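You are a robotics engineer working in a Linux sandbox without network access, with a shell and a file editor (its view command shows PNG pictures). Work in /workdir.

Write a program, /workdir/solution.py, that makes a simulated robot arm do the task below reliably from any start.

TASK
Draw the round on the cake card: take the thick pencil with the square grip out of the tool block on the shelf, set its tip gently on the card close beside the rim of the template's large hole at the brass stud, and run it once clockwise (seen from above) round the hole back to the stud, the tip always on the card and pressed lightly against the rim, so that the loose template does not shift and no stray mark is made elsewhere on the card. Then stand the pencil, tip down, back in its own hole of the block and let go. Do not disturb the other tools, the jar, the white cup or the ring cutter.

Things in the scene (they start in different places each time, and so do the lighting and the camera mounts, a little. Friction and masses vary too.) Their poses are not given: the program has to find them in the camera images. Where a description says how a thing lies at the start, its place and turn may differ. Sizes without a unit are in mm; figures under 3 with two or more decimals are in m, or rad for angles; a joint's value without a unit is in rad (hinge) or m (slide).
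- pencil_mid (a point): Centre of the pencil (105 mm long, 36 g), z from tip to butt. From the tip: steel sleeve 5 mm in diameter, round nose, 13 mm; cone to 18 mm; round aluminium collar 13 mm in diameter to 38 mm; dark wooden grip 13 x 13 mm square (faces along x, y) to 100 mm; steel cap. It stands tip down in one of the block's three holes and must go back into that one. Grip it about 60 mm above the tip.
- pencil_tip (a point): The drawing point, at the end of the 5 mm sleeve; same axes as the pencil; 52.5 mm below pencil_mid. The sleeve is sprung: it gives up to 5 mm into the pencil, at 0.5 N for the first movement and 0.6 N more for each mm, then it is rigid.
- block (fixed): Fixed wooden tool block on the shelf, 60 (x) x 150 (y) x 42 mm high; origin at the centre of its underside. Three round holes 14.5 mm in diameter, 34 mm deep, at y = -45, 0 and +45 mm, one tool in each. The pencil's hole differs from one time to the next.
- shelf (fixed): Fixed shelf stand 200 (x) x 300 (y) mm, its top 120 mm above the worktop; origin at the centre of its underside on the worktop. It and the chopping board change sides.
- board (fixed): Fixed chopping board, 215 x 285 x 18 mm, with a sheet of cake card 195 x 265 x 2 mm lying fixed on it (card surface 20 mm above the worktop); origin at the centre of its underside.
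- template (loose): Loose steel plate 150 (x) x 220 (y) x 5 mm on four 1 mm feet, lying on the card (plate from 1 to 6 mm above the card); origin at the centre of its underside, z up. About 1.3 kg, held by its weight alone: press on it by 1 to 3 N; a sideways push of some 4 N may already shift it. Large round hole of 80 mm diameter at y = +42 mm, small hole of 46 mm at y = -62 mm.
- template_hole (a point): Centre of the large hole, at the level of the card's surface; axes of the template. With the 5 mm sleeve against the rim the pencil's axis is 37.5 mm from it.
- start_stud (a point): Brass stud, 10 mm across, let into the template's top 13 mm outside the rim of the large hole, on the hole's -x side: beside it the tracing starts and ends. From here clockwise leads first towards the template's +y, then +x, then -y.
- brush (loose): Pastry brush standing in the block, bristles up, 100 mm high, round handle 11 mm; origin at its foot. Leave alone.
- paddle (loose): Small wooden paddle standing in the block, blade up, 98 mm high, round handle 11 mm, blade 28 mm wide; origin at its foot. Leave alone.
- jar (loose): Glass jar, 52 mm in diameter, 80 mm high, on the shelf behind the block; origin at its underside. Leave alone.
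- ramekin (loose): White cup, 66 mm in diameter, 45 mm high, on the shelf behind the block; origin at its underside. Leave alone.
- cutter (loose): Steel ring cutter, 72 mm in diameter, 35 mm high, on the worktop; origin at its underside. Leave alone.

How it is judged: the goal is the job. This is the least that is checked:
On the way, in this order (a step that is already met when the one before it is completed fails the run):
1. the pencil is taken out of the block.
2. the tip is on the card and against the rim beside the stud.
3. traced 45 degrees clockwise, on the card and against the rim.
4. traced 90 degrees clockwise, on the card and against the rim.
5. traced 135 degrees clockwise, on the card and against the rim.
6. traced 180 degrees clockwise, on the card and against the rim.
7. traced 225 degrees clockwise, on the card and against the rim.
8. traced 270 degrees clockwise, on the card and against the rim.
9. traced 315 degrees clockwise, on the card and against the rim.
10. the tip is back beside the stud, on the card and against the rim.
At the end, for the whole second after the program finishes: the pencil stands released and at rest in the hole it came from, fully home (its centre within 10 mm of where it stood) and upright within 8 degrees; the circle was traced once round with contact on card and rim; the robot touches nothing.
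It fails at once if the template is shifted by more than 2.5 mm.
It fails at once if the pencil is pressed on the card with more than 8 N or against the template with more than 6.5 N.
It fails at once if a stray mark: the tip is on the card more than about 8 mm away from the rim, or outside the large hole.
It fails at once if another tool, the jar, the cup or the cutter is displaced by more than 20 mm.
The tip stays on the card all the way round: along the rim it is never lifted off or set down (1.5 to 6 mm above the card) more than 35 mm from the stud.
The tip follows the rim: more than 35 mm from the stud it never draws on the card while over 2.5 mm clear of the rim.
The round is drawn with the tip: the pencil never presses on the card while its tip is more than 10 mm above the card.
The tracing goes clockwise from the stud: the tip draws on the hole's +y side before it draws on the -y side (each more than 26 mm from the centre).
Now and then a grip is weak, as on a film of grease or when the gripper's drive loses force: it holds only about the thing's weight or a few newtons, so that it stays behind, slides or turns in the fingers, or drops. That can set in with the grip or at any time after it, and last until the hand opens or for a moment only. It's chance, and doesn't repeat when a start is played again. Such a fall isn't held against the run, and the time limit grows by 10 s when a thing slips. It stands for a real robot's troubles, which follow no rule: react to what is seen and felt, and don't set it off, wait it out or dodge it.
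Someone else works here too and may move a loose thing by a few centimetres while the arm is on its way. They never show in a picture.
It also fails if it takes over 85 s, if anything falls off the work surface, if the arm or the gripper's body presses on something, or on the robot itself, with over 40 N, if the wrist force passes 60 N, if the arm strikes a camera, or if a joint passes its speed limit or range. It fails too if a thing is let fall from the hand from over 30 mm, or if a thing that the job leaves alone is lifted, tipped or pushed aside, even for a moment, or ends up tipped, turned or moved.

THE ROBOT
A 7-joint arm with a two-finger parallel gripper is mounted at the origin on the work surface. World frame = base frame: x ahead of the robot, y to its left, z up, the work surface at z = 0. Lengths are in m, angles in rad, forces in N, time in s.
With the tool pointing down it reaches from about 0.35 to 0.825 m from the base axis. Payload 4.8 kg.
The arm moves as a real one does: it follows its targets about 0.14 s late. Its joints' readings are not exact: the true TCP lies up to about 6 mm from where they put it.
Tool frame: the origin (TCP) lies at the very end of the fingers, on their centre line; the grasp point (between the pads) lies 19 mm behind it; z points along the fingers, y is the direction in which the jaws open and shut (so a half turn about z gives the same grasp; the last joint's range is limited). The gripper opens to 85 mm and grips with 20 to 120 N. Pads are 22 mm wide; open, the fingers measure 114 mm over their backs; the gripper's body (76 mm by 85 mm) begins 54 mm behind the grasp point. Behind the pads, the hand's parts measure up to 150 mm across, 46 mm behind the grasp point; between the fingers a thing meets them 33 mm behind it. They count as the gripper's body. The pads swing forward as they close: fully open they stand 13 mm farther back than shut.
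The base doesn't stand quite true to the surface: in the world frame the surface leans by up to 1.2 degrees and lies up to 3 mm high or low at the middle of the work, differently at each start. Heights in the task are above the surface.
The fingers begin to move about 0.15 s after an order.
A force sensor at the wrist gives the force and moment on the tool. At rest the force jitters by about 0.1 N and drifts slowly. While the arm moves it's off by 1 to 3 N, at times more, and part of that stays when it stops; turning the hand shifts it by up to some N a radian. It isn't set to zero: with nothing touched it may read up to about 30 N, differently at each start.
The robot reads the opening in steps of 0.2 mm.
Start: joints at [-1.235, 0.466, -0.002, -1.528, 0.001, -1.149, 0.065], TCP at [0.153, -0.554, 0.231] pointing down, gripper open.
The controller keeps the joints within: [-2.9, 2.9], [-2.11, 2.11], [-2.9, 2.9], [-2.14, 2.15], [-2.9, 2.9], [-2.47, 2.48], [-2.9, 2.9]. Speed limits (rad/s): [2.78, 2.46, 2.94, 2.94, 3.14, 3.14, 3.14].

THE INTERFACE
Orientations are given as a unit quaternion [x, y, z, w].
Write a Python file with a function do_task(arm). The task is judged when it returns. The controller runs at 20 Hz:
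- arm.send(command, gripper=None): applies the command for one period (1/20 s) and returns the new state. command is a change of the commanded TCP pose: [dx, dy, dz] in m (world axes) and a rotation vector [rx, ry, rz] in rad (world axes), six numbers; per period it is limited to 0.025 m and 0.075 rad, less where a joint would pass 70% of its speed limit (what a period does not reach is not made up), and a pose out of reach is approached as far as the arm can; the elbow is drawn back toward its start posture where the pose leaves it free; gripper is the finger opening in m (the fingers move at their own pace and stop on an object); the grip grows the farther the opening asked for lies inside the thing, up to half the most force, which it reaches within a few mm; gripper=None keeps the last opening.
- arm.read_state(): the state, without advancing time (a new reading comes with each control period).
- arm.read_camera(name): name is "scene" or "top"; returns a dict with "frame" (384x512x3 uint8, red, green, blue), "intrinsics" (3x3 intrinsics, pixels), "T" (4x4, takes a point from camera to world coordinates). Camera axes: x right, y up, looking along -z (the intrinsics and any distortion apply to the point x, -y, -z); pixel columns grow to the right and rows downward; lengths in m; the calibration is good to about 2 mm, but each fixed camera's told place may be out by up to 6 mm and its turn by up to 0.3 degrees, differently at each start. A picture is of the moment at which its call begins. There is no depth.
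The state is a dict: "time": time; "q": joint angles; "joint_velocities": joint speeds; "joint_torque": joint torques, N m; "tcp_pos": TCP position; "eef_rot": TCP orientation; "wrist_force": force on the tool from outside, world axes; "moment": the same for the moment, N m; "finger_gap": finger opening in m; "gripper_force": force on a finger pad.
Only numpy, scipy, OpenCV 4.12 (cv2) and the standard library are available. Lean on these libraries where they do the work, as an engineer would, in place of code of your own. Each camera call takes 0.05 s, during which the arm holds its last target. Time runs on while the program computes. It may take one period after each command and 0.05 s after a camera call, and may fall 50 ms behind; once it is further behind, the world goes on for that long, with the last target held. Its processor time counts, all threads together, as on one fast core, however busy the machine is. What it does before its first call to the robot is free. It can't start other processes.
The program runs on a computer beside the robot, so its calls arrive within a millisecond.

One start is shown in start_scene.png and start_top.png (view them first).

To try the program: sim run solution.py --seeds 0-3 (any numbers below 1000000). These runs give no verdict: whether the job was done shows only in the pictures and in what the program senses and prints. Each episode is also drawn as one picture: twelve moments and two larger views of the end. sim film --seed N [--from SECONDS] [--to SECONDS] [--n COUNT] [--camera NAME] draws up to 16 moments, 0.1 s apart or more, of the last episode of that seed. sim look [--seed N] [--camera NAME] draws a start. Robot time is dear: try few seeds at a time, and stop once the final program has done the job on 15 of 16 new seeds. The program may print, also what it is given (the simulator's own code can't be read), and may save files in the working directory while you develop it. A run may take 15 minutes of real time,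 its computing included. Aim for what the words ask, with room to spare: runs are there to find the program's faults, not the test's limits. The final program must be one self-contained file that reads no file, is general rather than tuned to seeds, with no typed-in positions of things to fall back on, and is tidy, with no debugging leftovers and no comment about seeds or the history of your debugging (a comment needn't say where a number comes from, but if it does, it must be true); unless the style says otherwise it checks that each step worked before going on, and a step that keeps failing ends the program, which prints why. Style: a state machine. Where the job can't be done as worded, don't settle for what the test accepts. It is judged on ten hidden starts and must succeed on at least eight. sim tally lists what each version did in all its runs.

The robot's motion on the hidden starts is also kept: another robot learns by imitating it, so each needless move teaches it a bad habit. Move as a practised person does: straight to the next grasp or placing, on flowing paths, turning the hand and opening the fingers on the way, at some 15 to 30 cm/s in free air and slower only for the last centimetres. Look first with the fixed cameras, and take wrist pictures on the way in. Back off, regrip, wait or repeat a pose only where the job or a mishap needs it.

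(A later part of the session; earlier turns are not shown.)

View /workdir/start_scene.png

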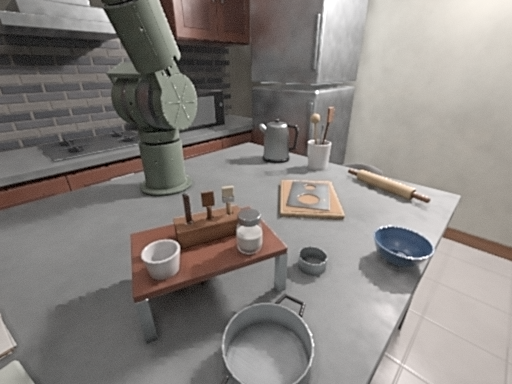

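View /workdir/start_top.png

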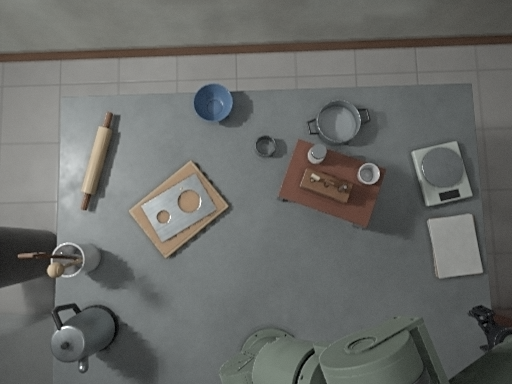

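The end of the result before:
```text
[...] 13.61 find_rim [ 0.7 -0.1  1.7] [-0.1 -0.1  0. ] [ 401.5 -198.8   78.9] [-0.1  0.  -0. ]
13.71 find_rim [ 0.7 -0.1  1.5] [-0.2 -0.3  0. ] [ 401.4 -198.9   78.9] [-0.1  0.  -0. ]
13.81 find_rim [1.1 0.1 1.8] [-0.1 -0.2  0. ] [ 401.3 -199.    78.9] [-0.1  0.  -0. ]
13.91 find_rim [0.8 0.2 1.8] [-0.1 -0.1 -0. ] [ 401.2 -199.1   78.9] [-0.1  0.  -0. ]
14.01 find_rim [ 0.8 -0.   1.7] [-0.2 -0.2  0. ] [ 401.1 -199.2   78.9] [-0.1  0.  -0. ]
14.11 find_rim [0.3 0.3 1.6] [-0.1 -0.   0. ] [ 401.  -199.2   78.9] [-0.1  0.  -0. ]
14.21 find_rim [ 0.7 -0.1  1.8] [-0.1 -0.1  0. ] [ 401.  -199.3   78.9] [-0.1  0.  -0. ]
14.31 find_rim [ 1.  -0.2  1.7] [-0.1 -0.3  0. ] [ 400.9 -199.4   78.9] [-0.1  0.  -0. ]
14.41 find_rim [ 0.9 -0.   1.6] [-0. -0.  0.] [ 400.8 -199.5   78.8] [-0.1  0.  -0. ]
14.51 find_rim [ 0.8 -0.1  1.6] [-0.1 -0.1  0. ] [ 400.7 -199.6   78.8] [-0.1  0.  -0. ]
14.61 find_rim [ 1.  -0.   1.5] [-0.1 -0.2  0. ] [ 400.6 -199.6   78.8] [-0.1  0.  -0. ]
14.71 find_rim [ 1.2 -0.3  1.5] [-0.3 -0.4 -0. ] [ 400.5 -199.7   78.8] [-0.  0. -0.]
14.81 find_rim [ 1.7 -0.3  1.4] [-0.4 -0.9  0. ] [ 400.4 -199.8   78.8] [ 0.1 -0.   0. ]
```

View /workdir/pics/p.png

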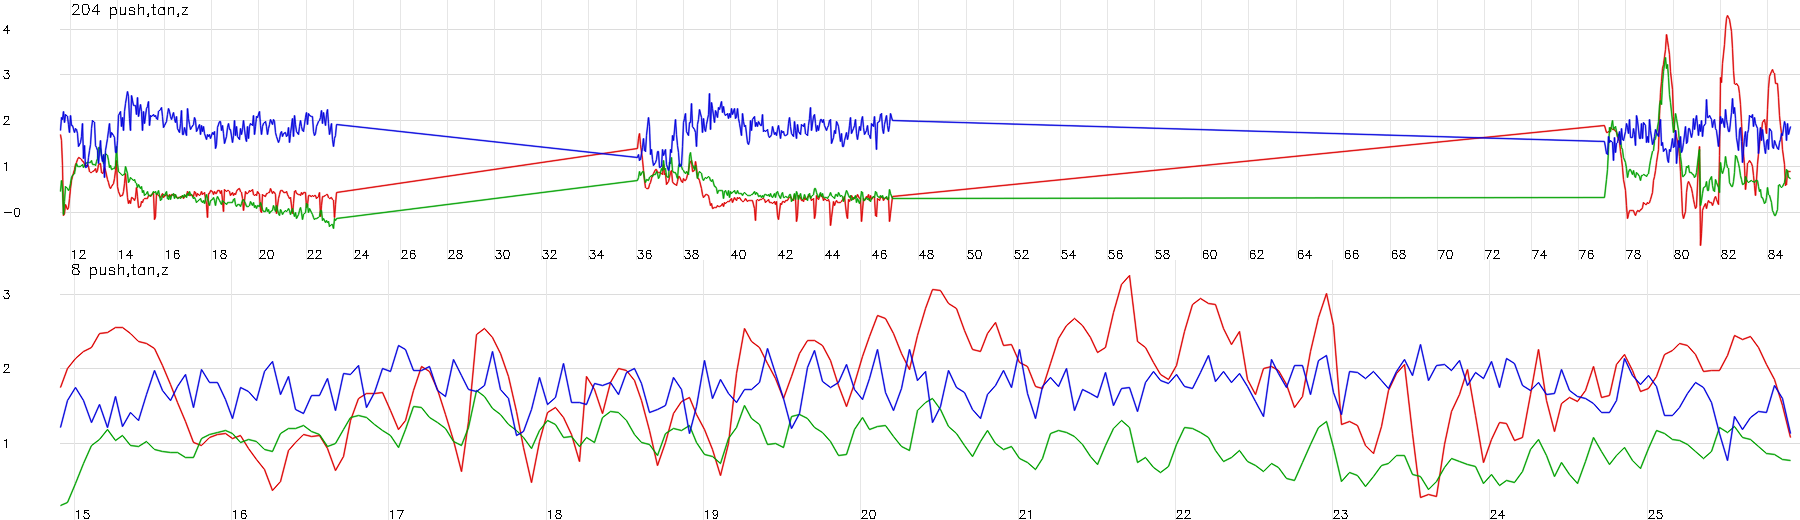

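```bash
cd /workdir && python3 - <<'E'
import pickle,numpy as np,cv2
from plot import plot
from scipy.spatial.transform import Rotation as R
np.set_printoptions(precision=1,suppress=True,linewidth=200)
L=pickle.load(open('data/run204.pkl','rb')); S=L['steps']
g=lambda k:np.array([l[k] for l in S]); t=g('time'); rot=R.from_quat(g('eef_rot')); ax=rot.apply([0,0,1]); tip=g('tcp_pos')+ax*.059
a=2.86+np.pi; out=np.array([np.cos(a),np.sin(a),0]); side=np.cross(g('w')[:,3:],ax)/.259; f=side+ax*(g('w')[:,:3]*ax).sum(1)[:,None]
for t0,t1 in((11,12.2),(59,61),(76.2,77.3)):
    for i in np.where((t>t0)&(t<t1))[0][::2]: print(round(t[i],2),'r %.1f z %.1f lean %.1f push %.2f fz %.2f'%(tip[i]@out*1e3,tip[i,2]*1e3,np.degrees(ax[i]@out),-f[i]@out,f[i,2]))
m=t>76.5
qd=np.gradient(g('q'),t,axis=0)[:,:6]*[-1,1,1,1,1,-1]*1e3
c=np.array([0.4265,-0.2765,0]); o=(tip-c)*[1,1,0]; o/=np.linalg.norm(o,axis=1)[:,None]
plot(t[m],[('push,z',np.c_[-(f*o).sum(1),f[:,2]][m]),('qd 1-3',np.clip(qd[m,:3],-20,60)),('qd 4-6',np.clip(qd[m,3:],-20,60)),('tcp-due',((g('tcp_pos')-g('due'))*1e3)[m]),('ang',np.degrees(np.unwrap(np.arctan2(o[m,1],o[m,0])))[:,None]),('rot',np.degrees((rot[m]*rot[m][0].inv()).as_rotvec()))],'pics/p.png',H=200)
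print(np.round(g('q')[m][[0,-1]],2).tolist())
E
```

View /workdir/pics/p.png

```text
11.01 r 522.1 z 23.3 lean 6.3 push -0.05 fz -0.10
11.11 r 522.5 z 22.6 lean 6.3 push -0.01 fz -0.02
11.21 r 522.7 z 21.9 lean 6.3 push 0.36 fz 0.55
11.31 r 522.8 z 21.2 lean 6.3 push 0.69 fz 1.07
11.41 r 523.0 z 20.5 lean 6.2 push 1.01 fz 1.44
11.51 r 523.1 z 19.9 lean 6.2 push 1.27 fz 1.73
11.61 r 523.4 z 19.6 lean 6.2 push 1.71 fz 2.06
11.71 r 524.0 z 19.8 lean 6.2 push -0.10 fz 2.20
11.81 r 523.8 z 19.9 lean 6.1 push 0.35 fz 2.13
11.91 r 523.6 z 20.0 lean 6.0 push 0.26 fz 1.91
12.01 r 523.2 z 19.9 lean 5.9 push 0.71 fz 2.10
12.11 r 523.0 z 19.8 lean 5.8 push 1.01 fz 1.89
59.01 r 521.8 z 24.9 lean 6.5 push -0.01 fz 0.04
59.11 r 522.4 z 24.4 lean 6.5 push 0.07 fz 0.32
59.21 r 522.9 z 23.8 lean 6.5 push 0.23 fz 0.65
59.31 r 522.6 z 23.0 lean 6.4 push 0.09 fz 1.12
59.41 r 522.3 z 22.3 lean 6.3 push 0.16 fz 1.50
59.51 r 522.2 z 21.8 lean 6.2 push 0.47 fz 2.00
59.61 r 522.2 z 21.6 lean 6.2 push 0.80 fz 1.90
59.71 r 522.3 z 21.6 lean 6.1 push 1.29 fz 1.91
59.81 r 522.6 z 21.6 lean 6.0 push 1.04 fz 2.15
59.91 r 522.9 z 21.7 lean 6.0 push 0.76 fz 2.30
60.01 r 523.2 z 21.7 lean 5.9 push 0.68 fz 2.01
60.11 r 523.4 z 21.7 lean 5.8 push 0.51 fz 2.16
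60.21 r 523.5 z 21.7 lean 5.7 push 0.45 fz 2.25
60.31 r 523.7 z 21.7 lean 5.7 push 0.46 fz 2.37
60.41 r 523.9 z 21.8 lean 5.6 push 0.45 fz 1.90
60.51 r 524.1 z 21.8 lean 5.5 push 0.44 fz 1.78
60.61 r 524.3 z 21.8 lean 5.4 push 0.41 fz 1.82
60.71 r 524.5 z 21.9 lean 5.3 push 0.37 fz 2.30
60.81 r 524.7 z 21.9 lean 5.3 push 0.42 fz 2.07
60.91 r 524.9 z 21.9 lean 5.2 push 0.41 fz 2.05
76.21 r 520.1 z 18.9 lean 6.1 push 0.06 fz 0.22
76.31 r 520.2 z 18.4 lean 6.0 push 0.01 fz -0.07
76.41 r 520.2 z 17.9 lean 6.0 push 0.11 fz 0.70
76.51 r 520.3 z 17.4 lean 5.9 push 0.14 fz 1.07
76.61 r 520.3 z 16.8 lean 5.9 push 0.10 fz 1.46
76.71 r 520.3 z 16.4 lean 5.9 push 0.06 fz 1.86
76.81 r 520.4 z 16.3 lean 5.8 push 0.34 fz 1.39
76.91 r 520.6 z 16.2 lean 5.8 push 0.65 fz 1.50
77.01 r 520.7 z 16.2 lean 5.7 push 1.15 fz 1.49
77.11 r 520.8 z 16.1 lean 5.6 push 1.84 fz 1.55
77.21 r 520.8 z 16.0 lean 5.6 push 1.97 fz 1.26
[[-0.28, 0.59, -0.2, -1.87, 0.08, -0.58, 1.7], [-0.52, 0.64, -0.05, -1.73, 0.08, -0.96, 2.05]]
```

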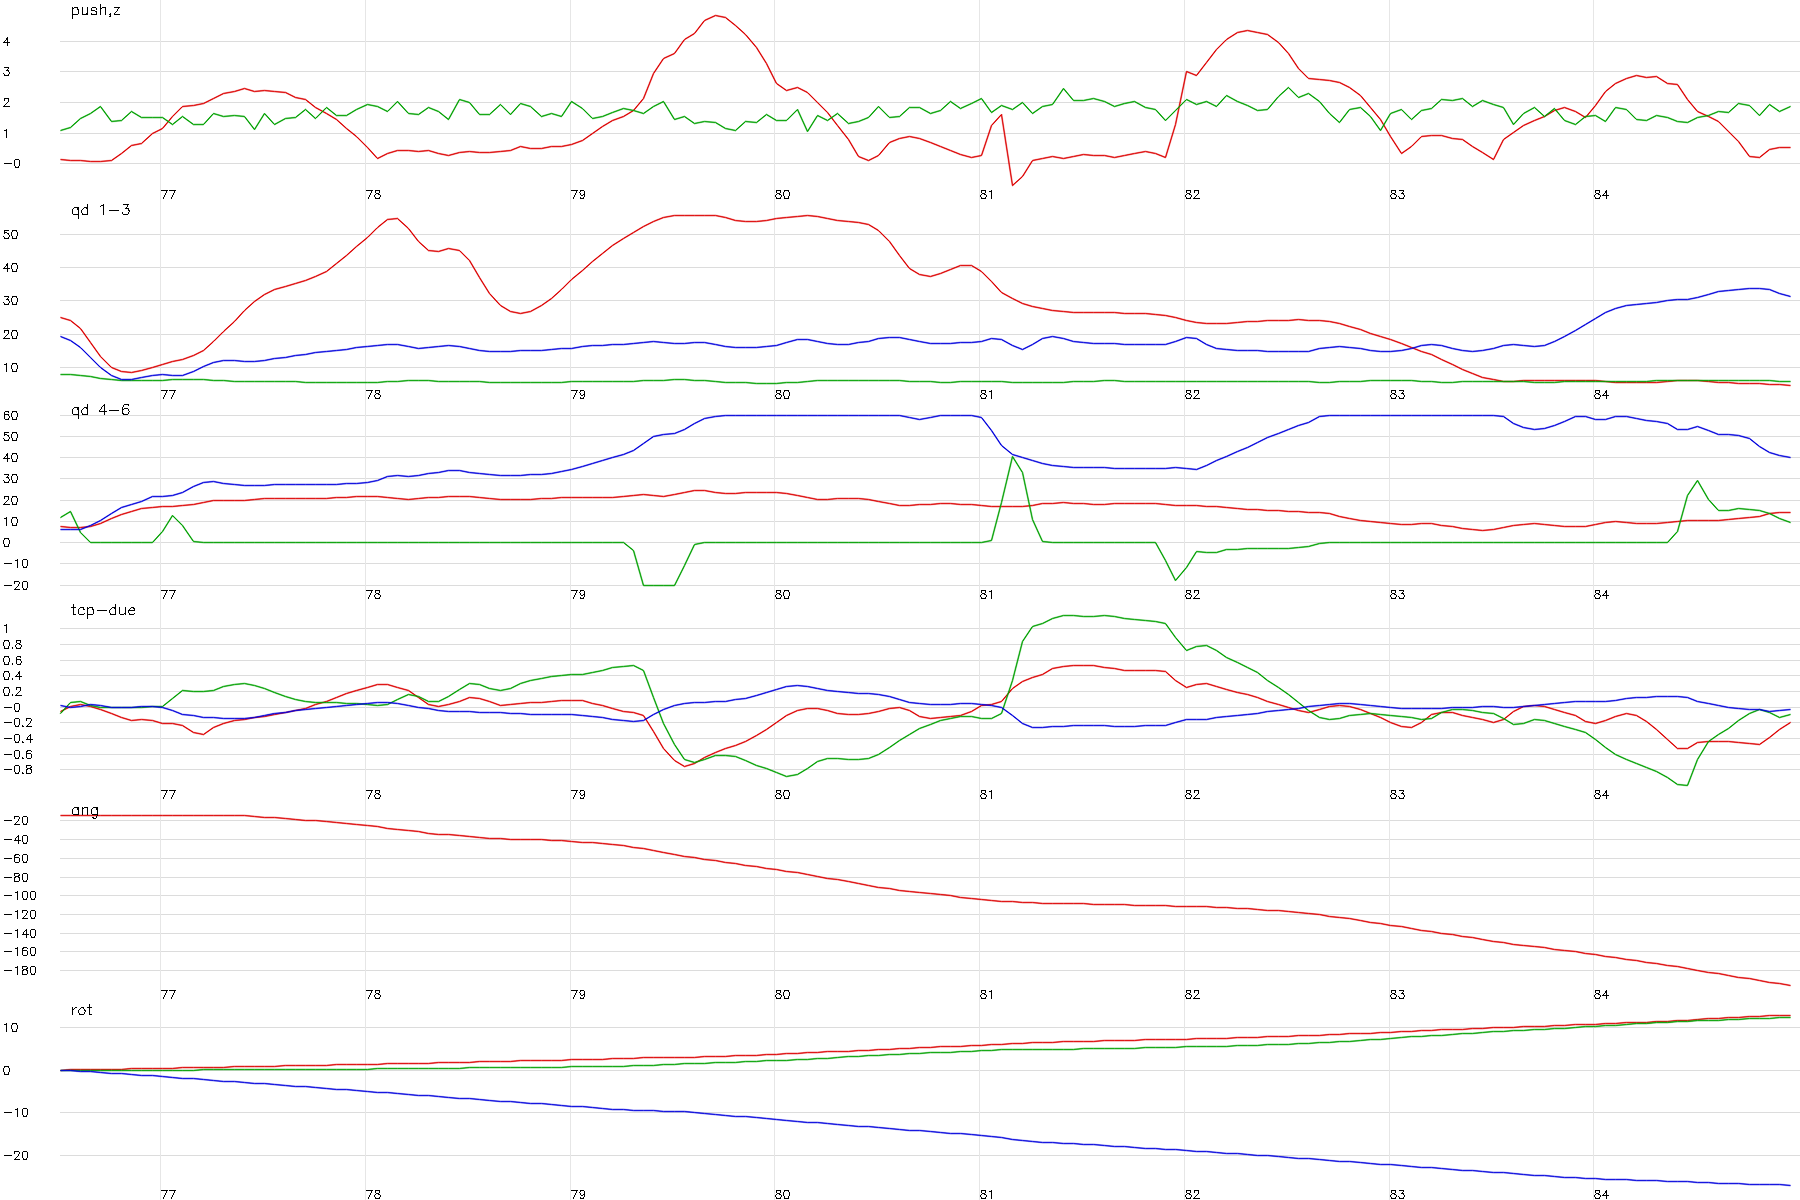

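```bash
cd /workdir && cat qp3.py | head -70; cat kin.py | head -30; python3 - <<'E'
import pickle,numpy as np
for n in [1,2,3,4,5,6,7,8,9,10,11,12,13,14,15,204]:
    L=pickle.load(open(f'data/run{n}.pkl','rb')); S=L['steps']
    a=[s for s in S if s['tag']=='touch_down'][0]; T=[s for s in S if s['tag']=='trace']
    print(n,a['tcp_pos'].round(2),a['q'].round(2),T[0]['q'].round(2),T[-1]['q'].round(2))
E
```

```text
exec(open('qp.py').read().split("MIN=")[0])
from multiprocessing import Pool
import pickle,sys
H=lambda a:np.array([np.cos(a),np.sin(a),0])
def goto(q,p,R,T,dt=.125):
    p0,R0,_=tipJ(q); w=Rot.from_matrix(R@R0.T).as_rotvec(); n=int(T/dt)
    for i in range(1,n+1):
        x,Rx,J=tipJ(q); Jp=np.linalg.pinv(J); u=i/n; u=u*u*(3-2*u)
        q=q+Jp@np.r_[p0+(p-p0)*u-x,(Rot.from_rotvec(w*u)*Rot.from_matrix(R0@Rx.T)).as_rotvec()]+(np.eye(7)-Jp@J)@(PULL*(q0-q))*dt
    return q
def layouts(n):
    g=np.random.default_rng(0); o=[]
    for i in range(n):
        s=g.choice([-1,1]); r=g.uniform(.46,.72); th=s*g.uniform(.13,.68); yaw=g.uniform(-.7,.7)+(np.pi if g.random()<.2 else 0)
        o.append((g.uniform(.48,.7)*H(-s*g.uniform(.15,.65)),g.uniform(-.4,.3),r*H(th),yaw+np.pi))
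    return o
MIN=np.array([4.5,6,4.5,6,4.5,4.5])*1e-3
def grasped(lay):
    blk,by,c,a0=lay; R=Rot.from_euler('z',by).as_matrix()@Rd
    q=goto(q0,blk+[0,0,.13],R,4.5 if blk[1]>0 else 3); return goto(q,blk+[0,0,.13],R,2),R
def roll(lay,sg,lean,wy=.3,cap=.06,free=(),qR=None):
    blk,by,c,a0=lay; q,R=qR or grasped(lay); th=np.arctan2(c[1],c[0])
    rs=np.linalg.norm(c+.0375*H(a0)); pitch=(np.clip(rs+.424*np.radians(lean[1]),.445,.65)-rs)/.424 if sg[1]>0 else (np.clip(rs+.424*np.radians(lean[1]),.58,.78)-rs)/.424
    R=Rot.from_rotvec(Rot.from_euler('z',th).apply([np.radians(lean[0]),pitch,0])).as_matrix()@R
    q=goto(q,c+.035*H(a0)+[0,0,.034],R,4.3)
    dt=.2;a=a0;t=0;W=[np.zeros(3)];tilt=[];bad=np.zeros(6);Q=[];sp=0
    while a>a0-2*np.pi-.07:
        x,Rx,J=tipJ(q); n=np.linalg.svd(J)[2][-1]; t+=dt; tilt.append(np.degrees(np.arccos(-Rx[2,2]))); Q.append(q)
        if t<1.7: v=np.array([0,0,-.008])
        elif t<2.9: v=H(a)*.002
        else: sp=min(.024,sp+.025*dt,.007+.04*(a0-a)); v=sp*H(a-np.pi/2); a-=sp/.0375*dt
        # unknowns: turn rate (3) and one surplus per joint
        B=np.linalg.pinv(J); base=B[:,:3]@v+n*(n@(PULL*(q0-q))); w=np.array([30,30,10,30,3,30.]); w[list(free)]=1e-3
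        A=np.block([[w[:,None]*sg[:,None]*B[:6,3:],-np.diag(w)],[np.diag([1,1,wy]),np.zeros((3,6))]]); b=np.r_[w*(MIN-sg*base[:6]),0,0,0]
        om=lsq_linear(A,b,([-.15,-.15,-cap]+[0]*6,[.15,.15,cap]+[np.inf]*6),method='bvls').x[:3]
        qd=base+B[:,3:]@om; q=q+qd*dt; W.append(W[-1]+om*dt); bad+=(qd[:6]*sg<.002)*dt*(t>1.5)
    W=np.degrees(Rot.from_euler('z',-th).apply(W)); Q=np.array(Q)
    return np.r_[max(tilt),W[-1],bad,Q[:,3].min(),Q[:,3].max()]
def job(a): return roll(*a)
if __name__=='__main__':
    LS=layouts(40); side=np.array([l[2][1]>0 for l in LS])
    with Pool(4) as P:
        G=P.map(grasped,LS)
        for sg,lean in (([-1,1,1,1,1,-1],(-6,-8)),([-1,1,1,1,-1,-1],(-5,-9)),([1,-1,-1,-1,1,1],(0,9)),([-1,-1,1,-1,1,1],(-5,9)),([1,1,-1,1,-1,-1],(9,-3)),([1,-1,-1,-1,-1,1],(5,9))):
          for free in ((),(4,)):
            r=np.array(P.map(job,[(l,np.array(sg),lean,.3,.06,free,g) for l,g in zip(LS,G)]))
            print(sg,free)
            for s in(0,1):
                x=r[side==s]; print('   ','RL'[s],'tilt',np.percentile(x[:,0],[50,100]).round(),'sweep',x[:,1:4].mean(0).round(),'sd',x[:,1:4].std(0).round(),'bad s',x[:,4:10].mean(0).round(1),'q4',x[:,10].min().round(2),x[:,11].max().round(2))
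import numpy as np
from scipy.spatial.transform import Rotation as Rot
AX=np.array([[0,0,1],[0,1,0],[0,0,1],[0,-1,0],[0,0,1],[0,-1,0],[0,0,1]],float)
OFF=np.array([[0,0,.347],[0,.1096,0],[0,0,.4634],[0,-.0832,0],[0,0,.4012],[0,-.0638,0],[0,0,.3656]])
def fk(q):
    R=np.eye(3);p=np.zeros(3);o=[];a=[]
    for i in range(7):
        o.append(p); a.append(R@AX[i]); R=R@Rot.from_rotvec(AX[i]*q[i]).as_matrix(); p=p+R@OFF[i]
    o=np.array(o);a=np.array(a)
    return p,R,np.vstack([np.cross(a,p-o).T,a.T])
1 [0.55 0.36 0.09] [ 0.65  0.68  0.09 -1.62 -0.27 -0.76  2.73] [ 0.58  0.72  0.09 -1.55 -0.12 -0.8   2.29] [ 0.42  0.9   0.22 -1.18 -0.   -1.24  2.01]
2 [ 0.49 -0.11  0.09] [ 0.09  0.52 -0.18 -1.97 -0.09 -0.56  1.33] [ 0.05  0.58 -0.16 -1.91 -0.02 -0.62  1.24] [-0.2   0.71  0.02 -1.6   0.05 -1.05  1.43]
3 [0.41 0.36 0.09] [ 0.85  0.52  0.04 -1.92 -0.27 -0.62  2.83] [ 0.78  0.57  0.03 -1.83 -0.06 -0.69  2.3 ] [ 0.58  0.74  0.13 -1.49  0.09 -1.11  1.94]
4 [ 0.5  -0.2   0.09] [-0.09  0.56 -0.17 -1.89 -0.08 -0.6   1.59] [-0.12  0.6  -0.16 -1.85 -0.05 -0.63  1.56] [-0.36  0.73  0.03 -1.53  0.02 -1.08  1.75]
5 [0.4  0.33 0.1 ] [ 0.86  0.48  0.03 -1.99 -0.36 -0.62  2.75] [ 0.78  0.53  0.02 -1.9  -0.12 -0.66  2.18] [ 0.57  0.7   0.1  -1.56  0.09 -1.08  1.62]
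6 [ 0.47 -0.2   0.09] [-0.12  0.5  -0.18 -1.97 -0.01 -0.53  1.39] [-0.16  0.55 -0.16 -1.91  0.02 -0.6   1.36] [-0.42  0.68  0.03 -1.61  0.08 -1.04  1.51]
7 [0.55 0.27 0.1 ] [ 0.58  0.61  0.06 -1.72 -0.33 -0.75  2.54] [ 0.51  0.66  0.06 -1.64 -0.14 -0.8   2.02] [ 0.34  0.83  0.17 -1.27  0.   -1.23  1.72]
8 [ 0.41 -0.2   0.1 ] [-0.12  0.52 -0.24 -1.92  0.07 -0.75  1.66] [-0.25  0.58 -0.16 -1.86  0.1  -0.84  1.81] [-0.6   0.71  0.09 -1.62  0.15 -1.2   2.03]
9 [0.57 0.24 0.09] [ 0.56  0.65  0.01 -1.7  -0.3  -0.73  2.78] [ 0.49  0.69  0.02 -1.62 -0.14 -0.79  2.38] [ 0.32  0.85  0.15 -1.27 -0.02 -1.21  2.28]
10 [ 0.59 -0.15  0.09] [-0.07  0.63 -0.1  -1.73 -0.05 -0.64  1.44] [-0.1   0.67 -0.08 -1.68 -0.04 -0.69  1.43] [-0.32  0.81  0.11 -1.35  0.01 -1.13  1.65]
11 [ 0.4  -0.24  0.1 ] [-0.2   0.53 -0.25 -1.92  0.07 -0.71  1.66] [-0.31  0.57 -0.18 -1.87  0.09 -0.77  1.77] [-0.67  0.69  0.08 -1.63  0.15 -1.12  2.  ]
12 [0.48 0.32 0.09] [ 0.67  0.55  0.06 -1.86 -0.23 -0.61  1.89] [ 0.61  0.59  0.05 -1.78 -0.04 -0.66  1.49] [ 0.42  0.76  0.16 -1.43  0.1  -1.1   1.2 ]
13 [0.48 0.19 0.1 ] [ 0.52  0.45  0.01 -2.02 -0.2  -0.55  1.89] [ 0.47  0.5  -0.01 -1.96 -0.02 -0.57  1.54] [ 0.23  0.66  0.1  -1.62  0.16 -1.02  1.1 ]
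14 [0.55 0.2  0.09] [ 0.45  0.56  0.03 -1.82 -0.19 -0.63  1.86] [ 0.39  0.61  0.03 -1.75 -0.02 -0.68  1.47] [ 0.19  0.77  0.15 -1.42  0.08 -1.11  1.25]
15 [ 0.51 -0.08  0.09] [ 0.14  0.53 -0.2  -1.95  0.   -0.54  1.71] [ 0.12  0.58 -0.18 -1.9   0.02 -0.59  1.73] [-0.14  0.7   0.02 -1.6   0.06 -1.03  1.93]
204 [ 0.45 -0.27  0.09] [-0.23  0.56 -0.23 -1.89  0.05 -0.57  1.67] [-0.27  0.59 -0.2  -1.87  0.05 -0.57  1.7 ] [-0.52  0.64 -0.05 -1.73  0.08 -0.96  2.05]
```

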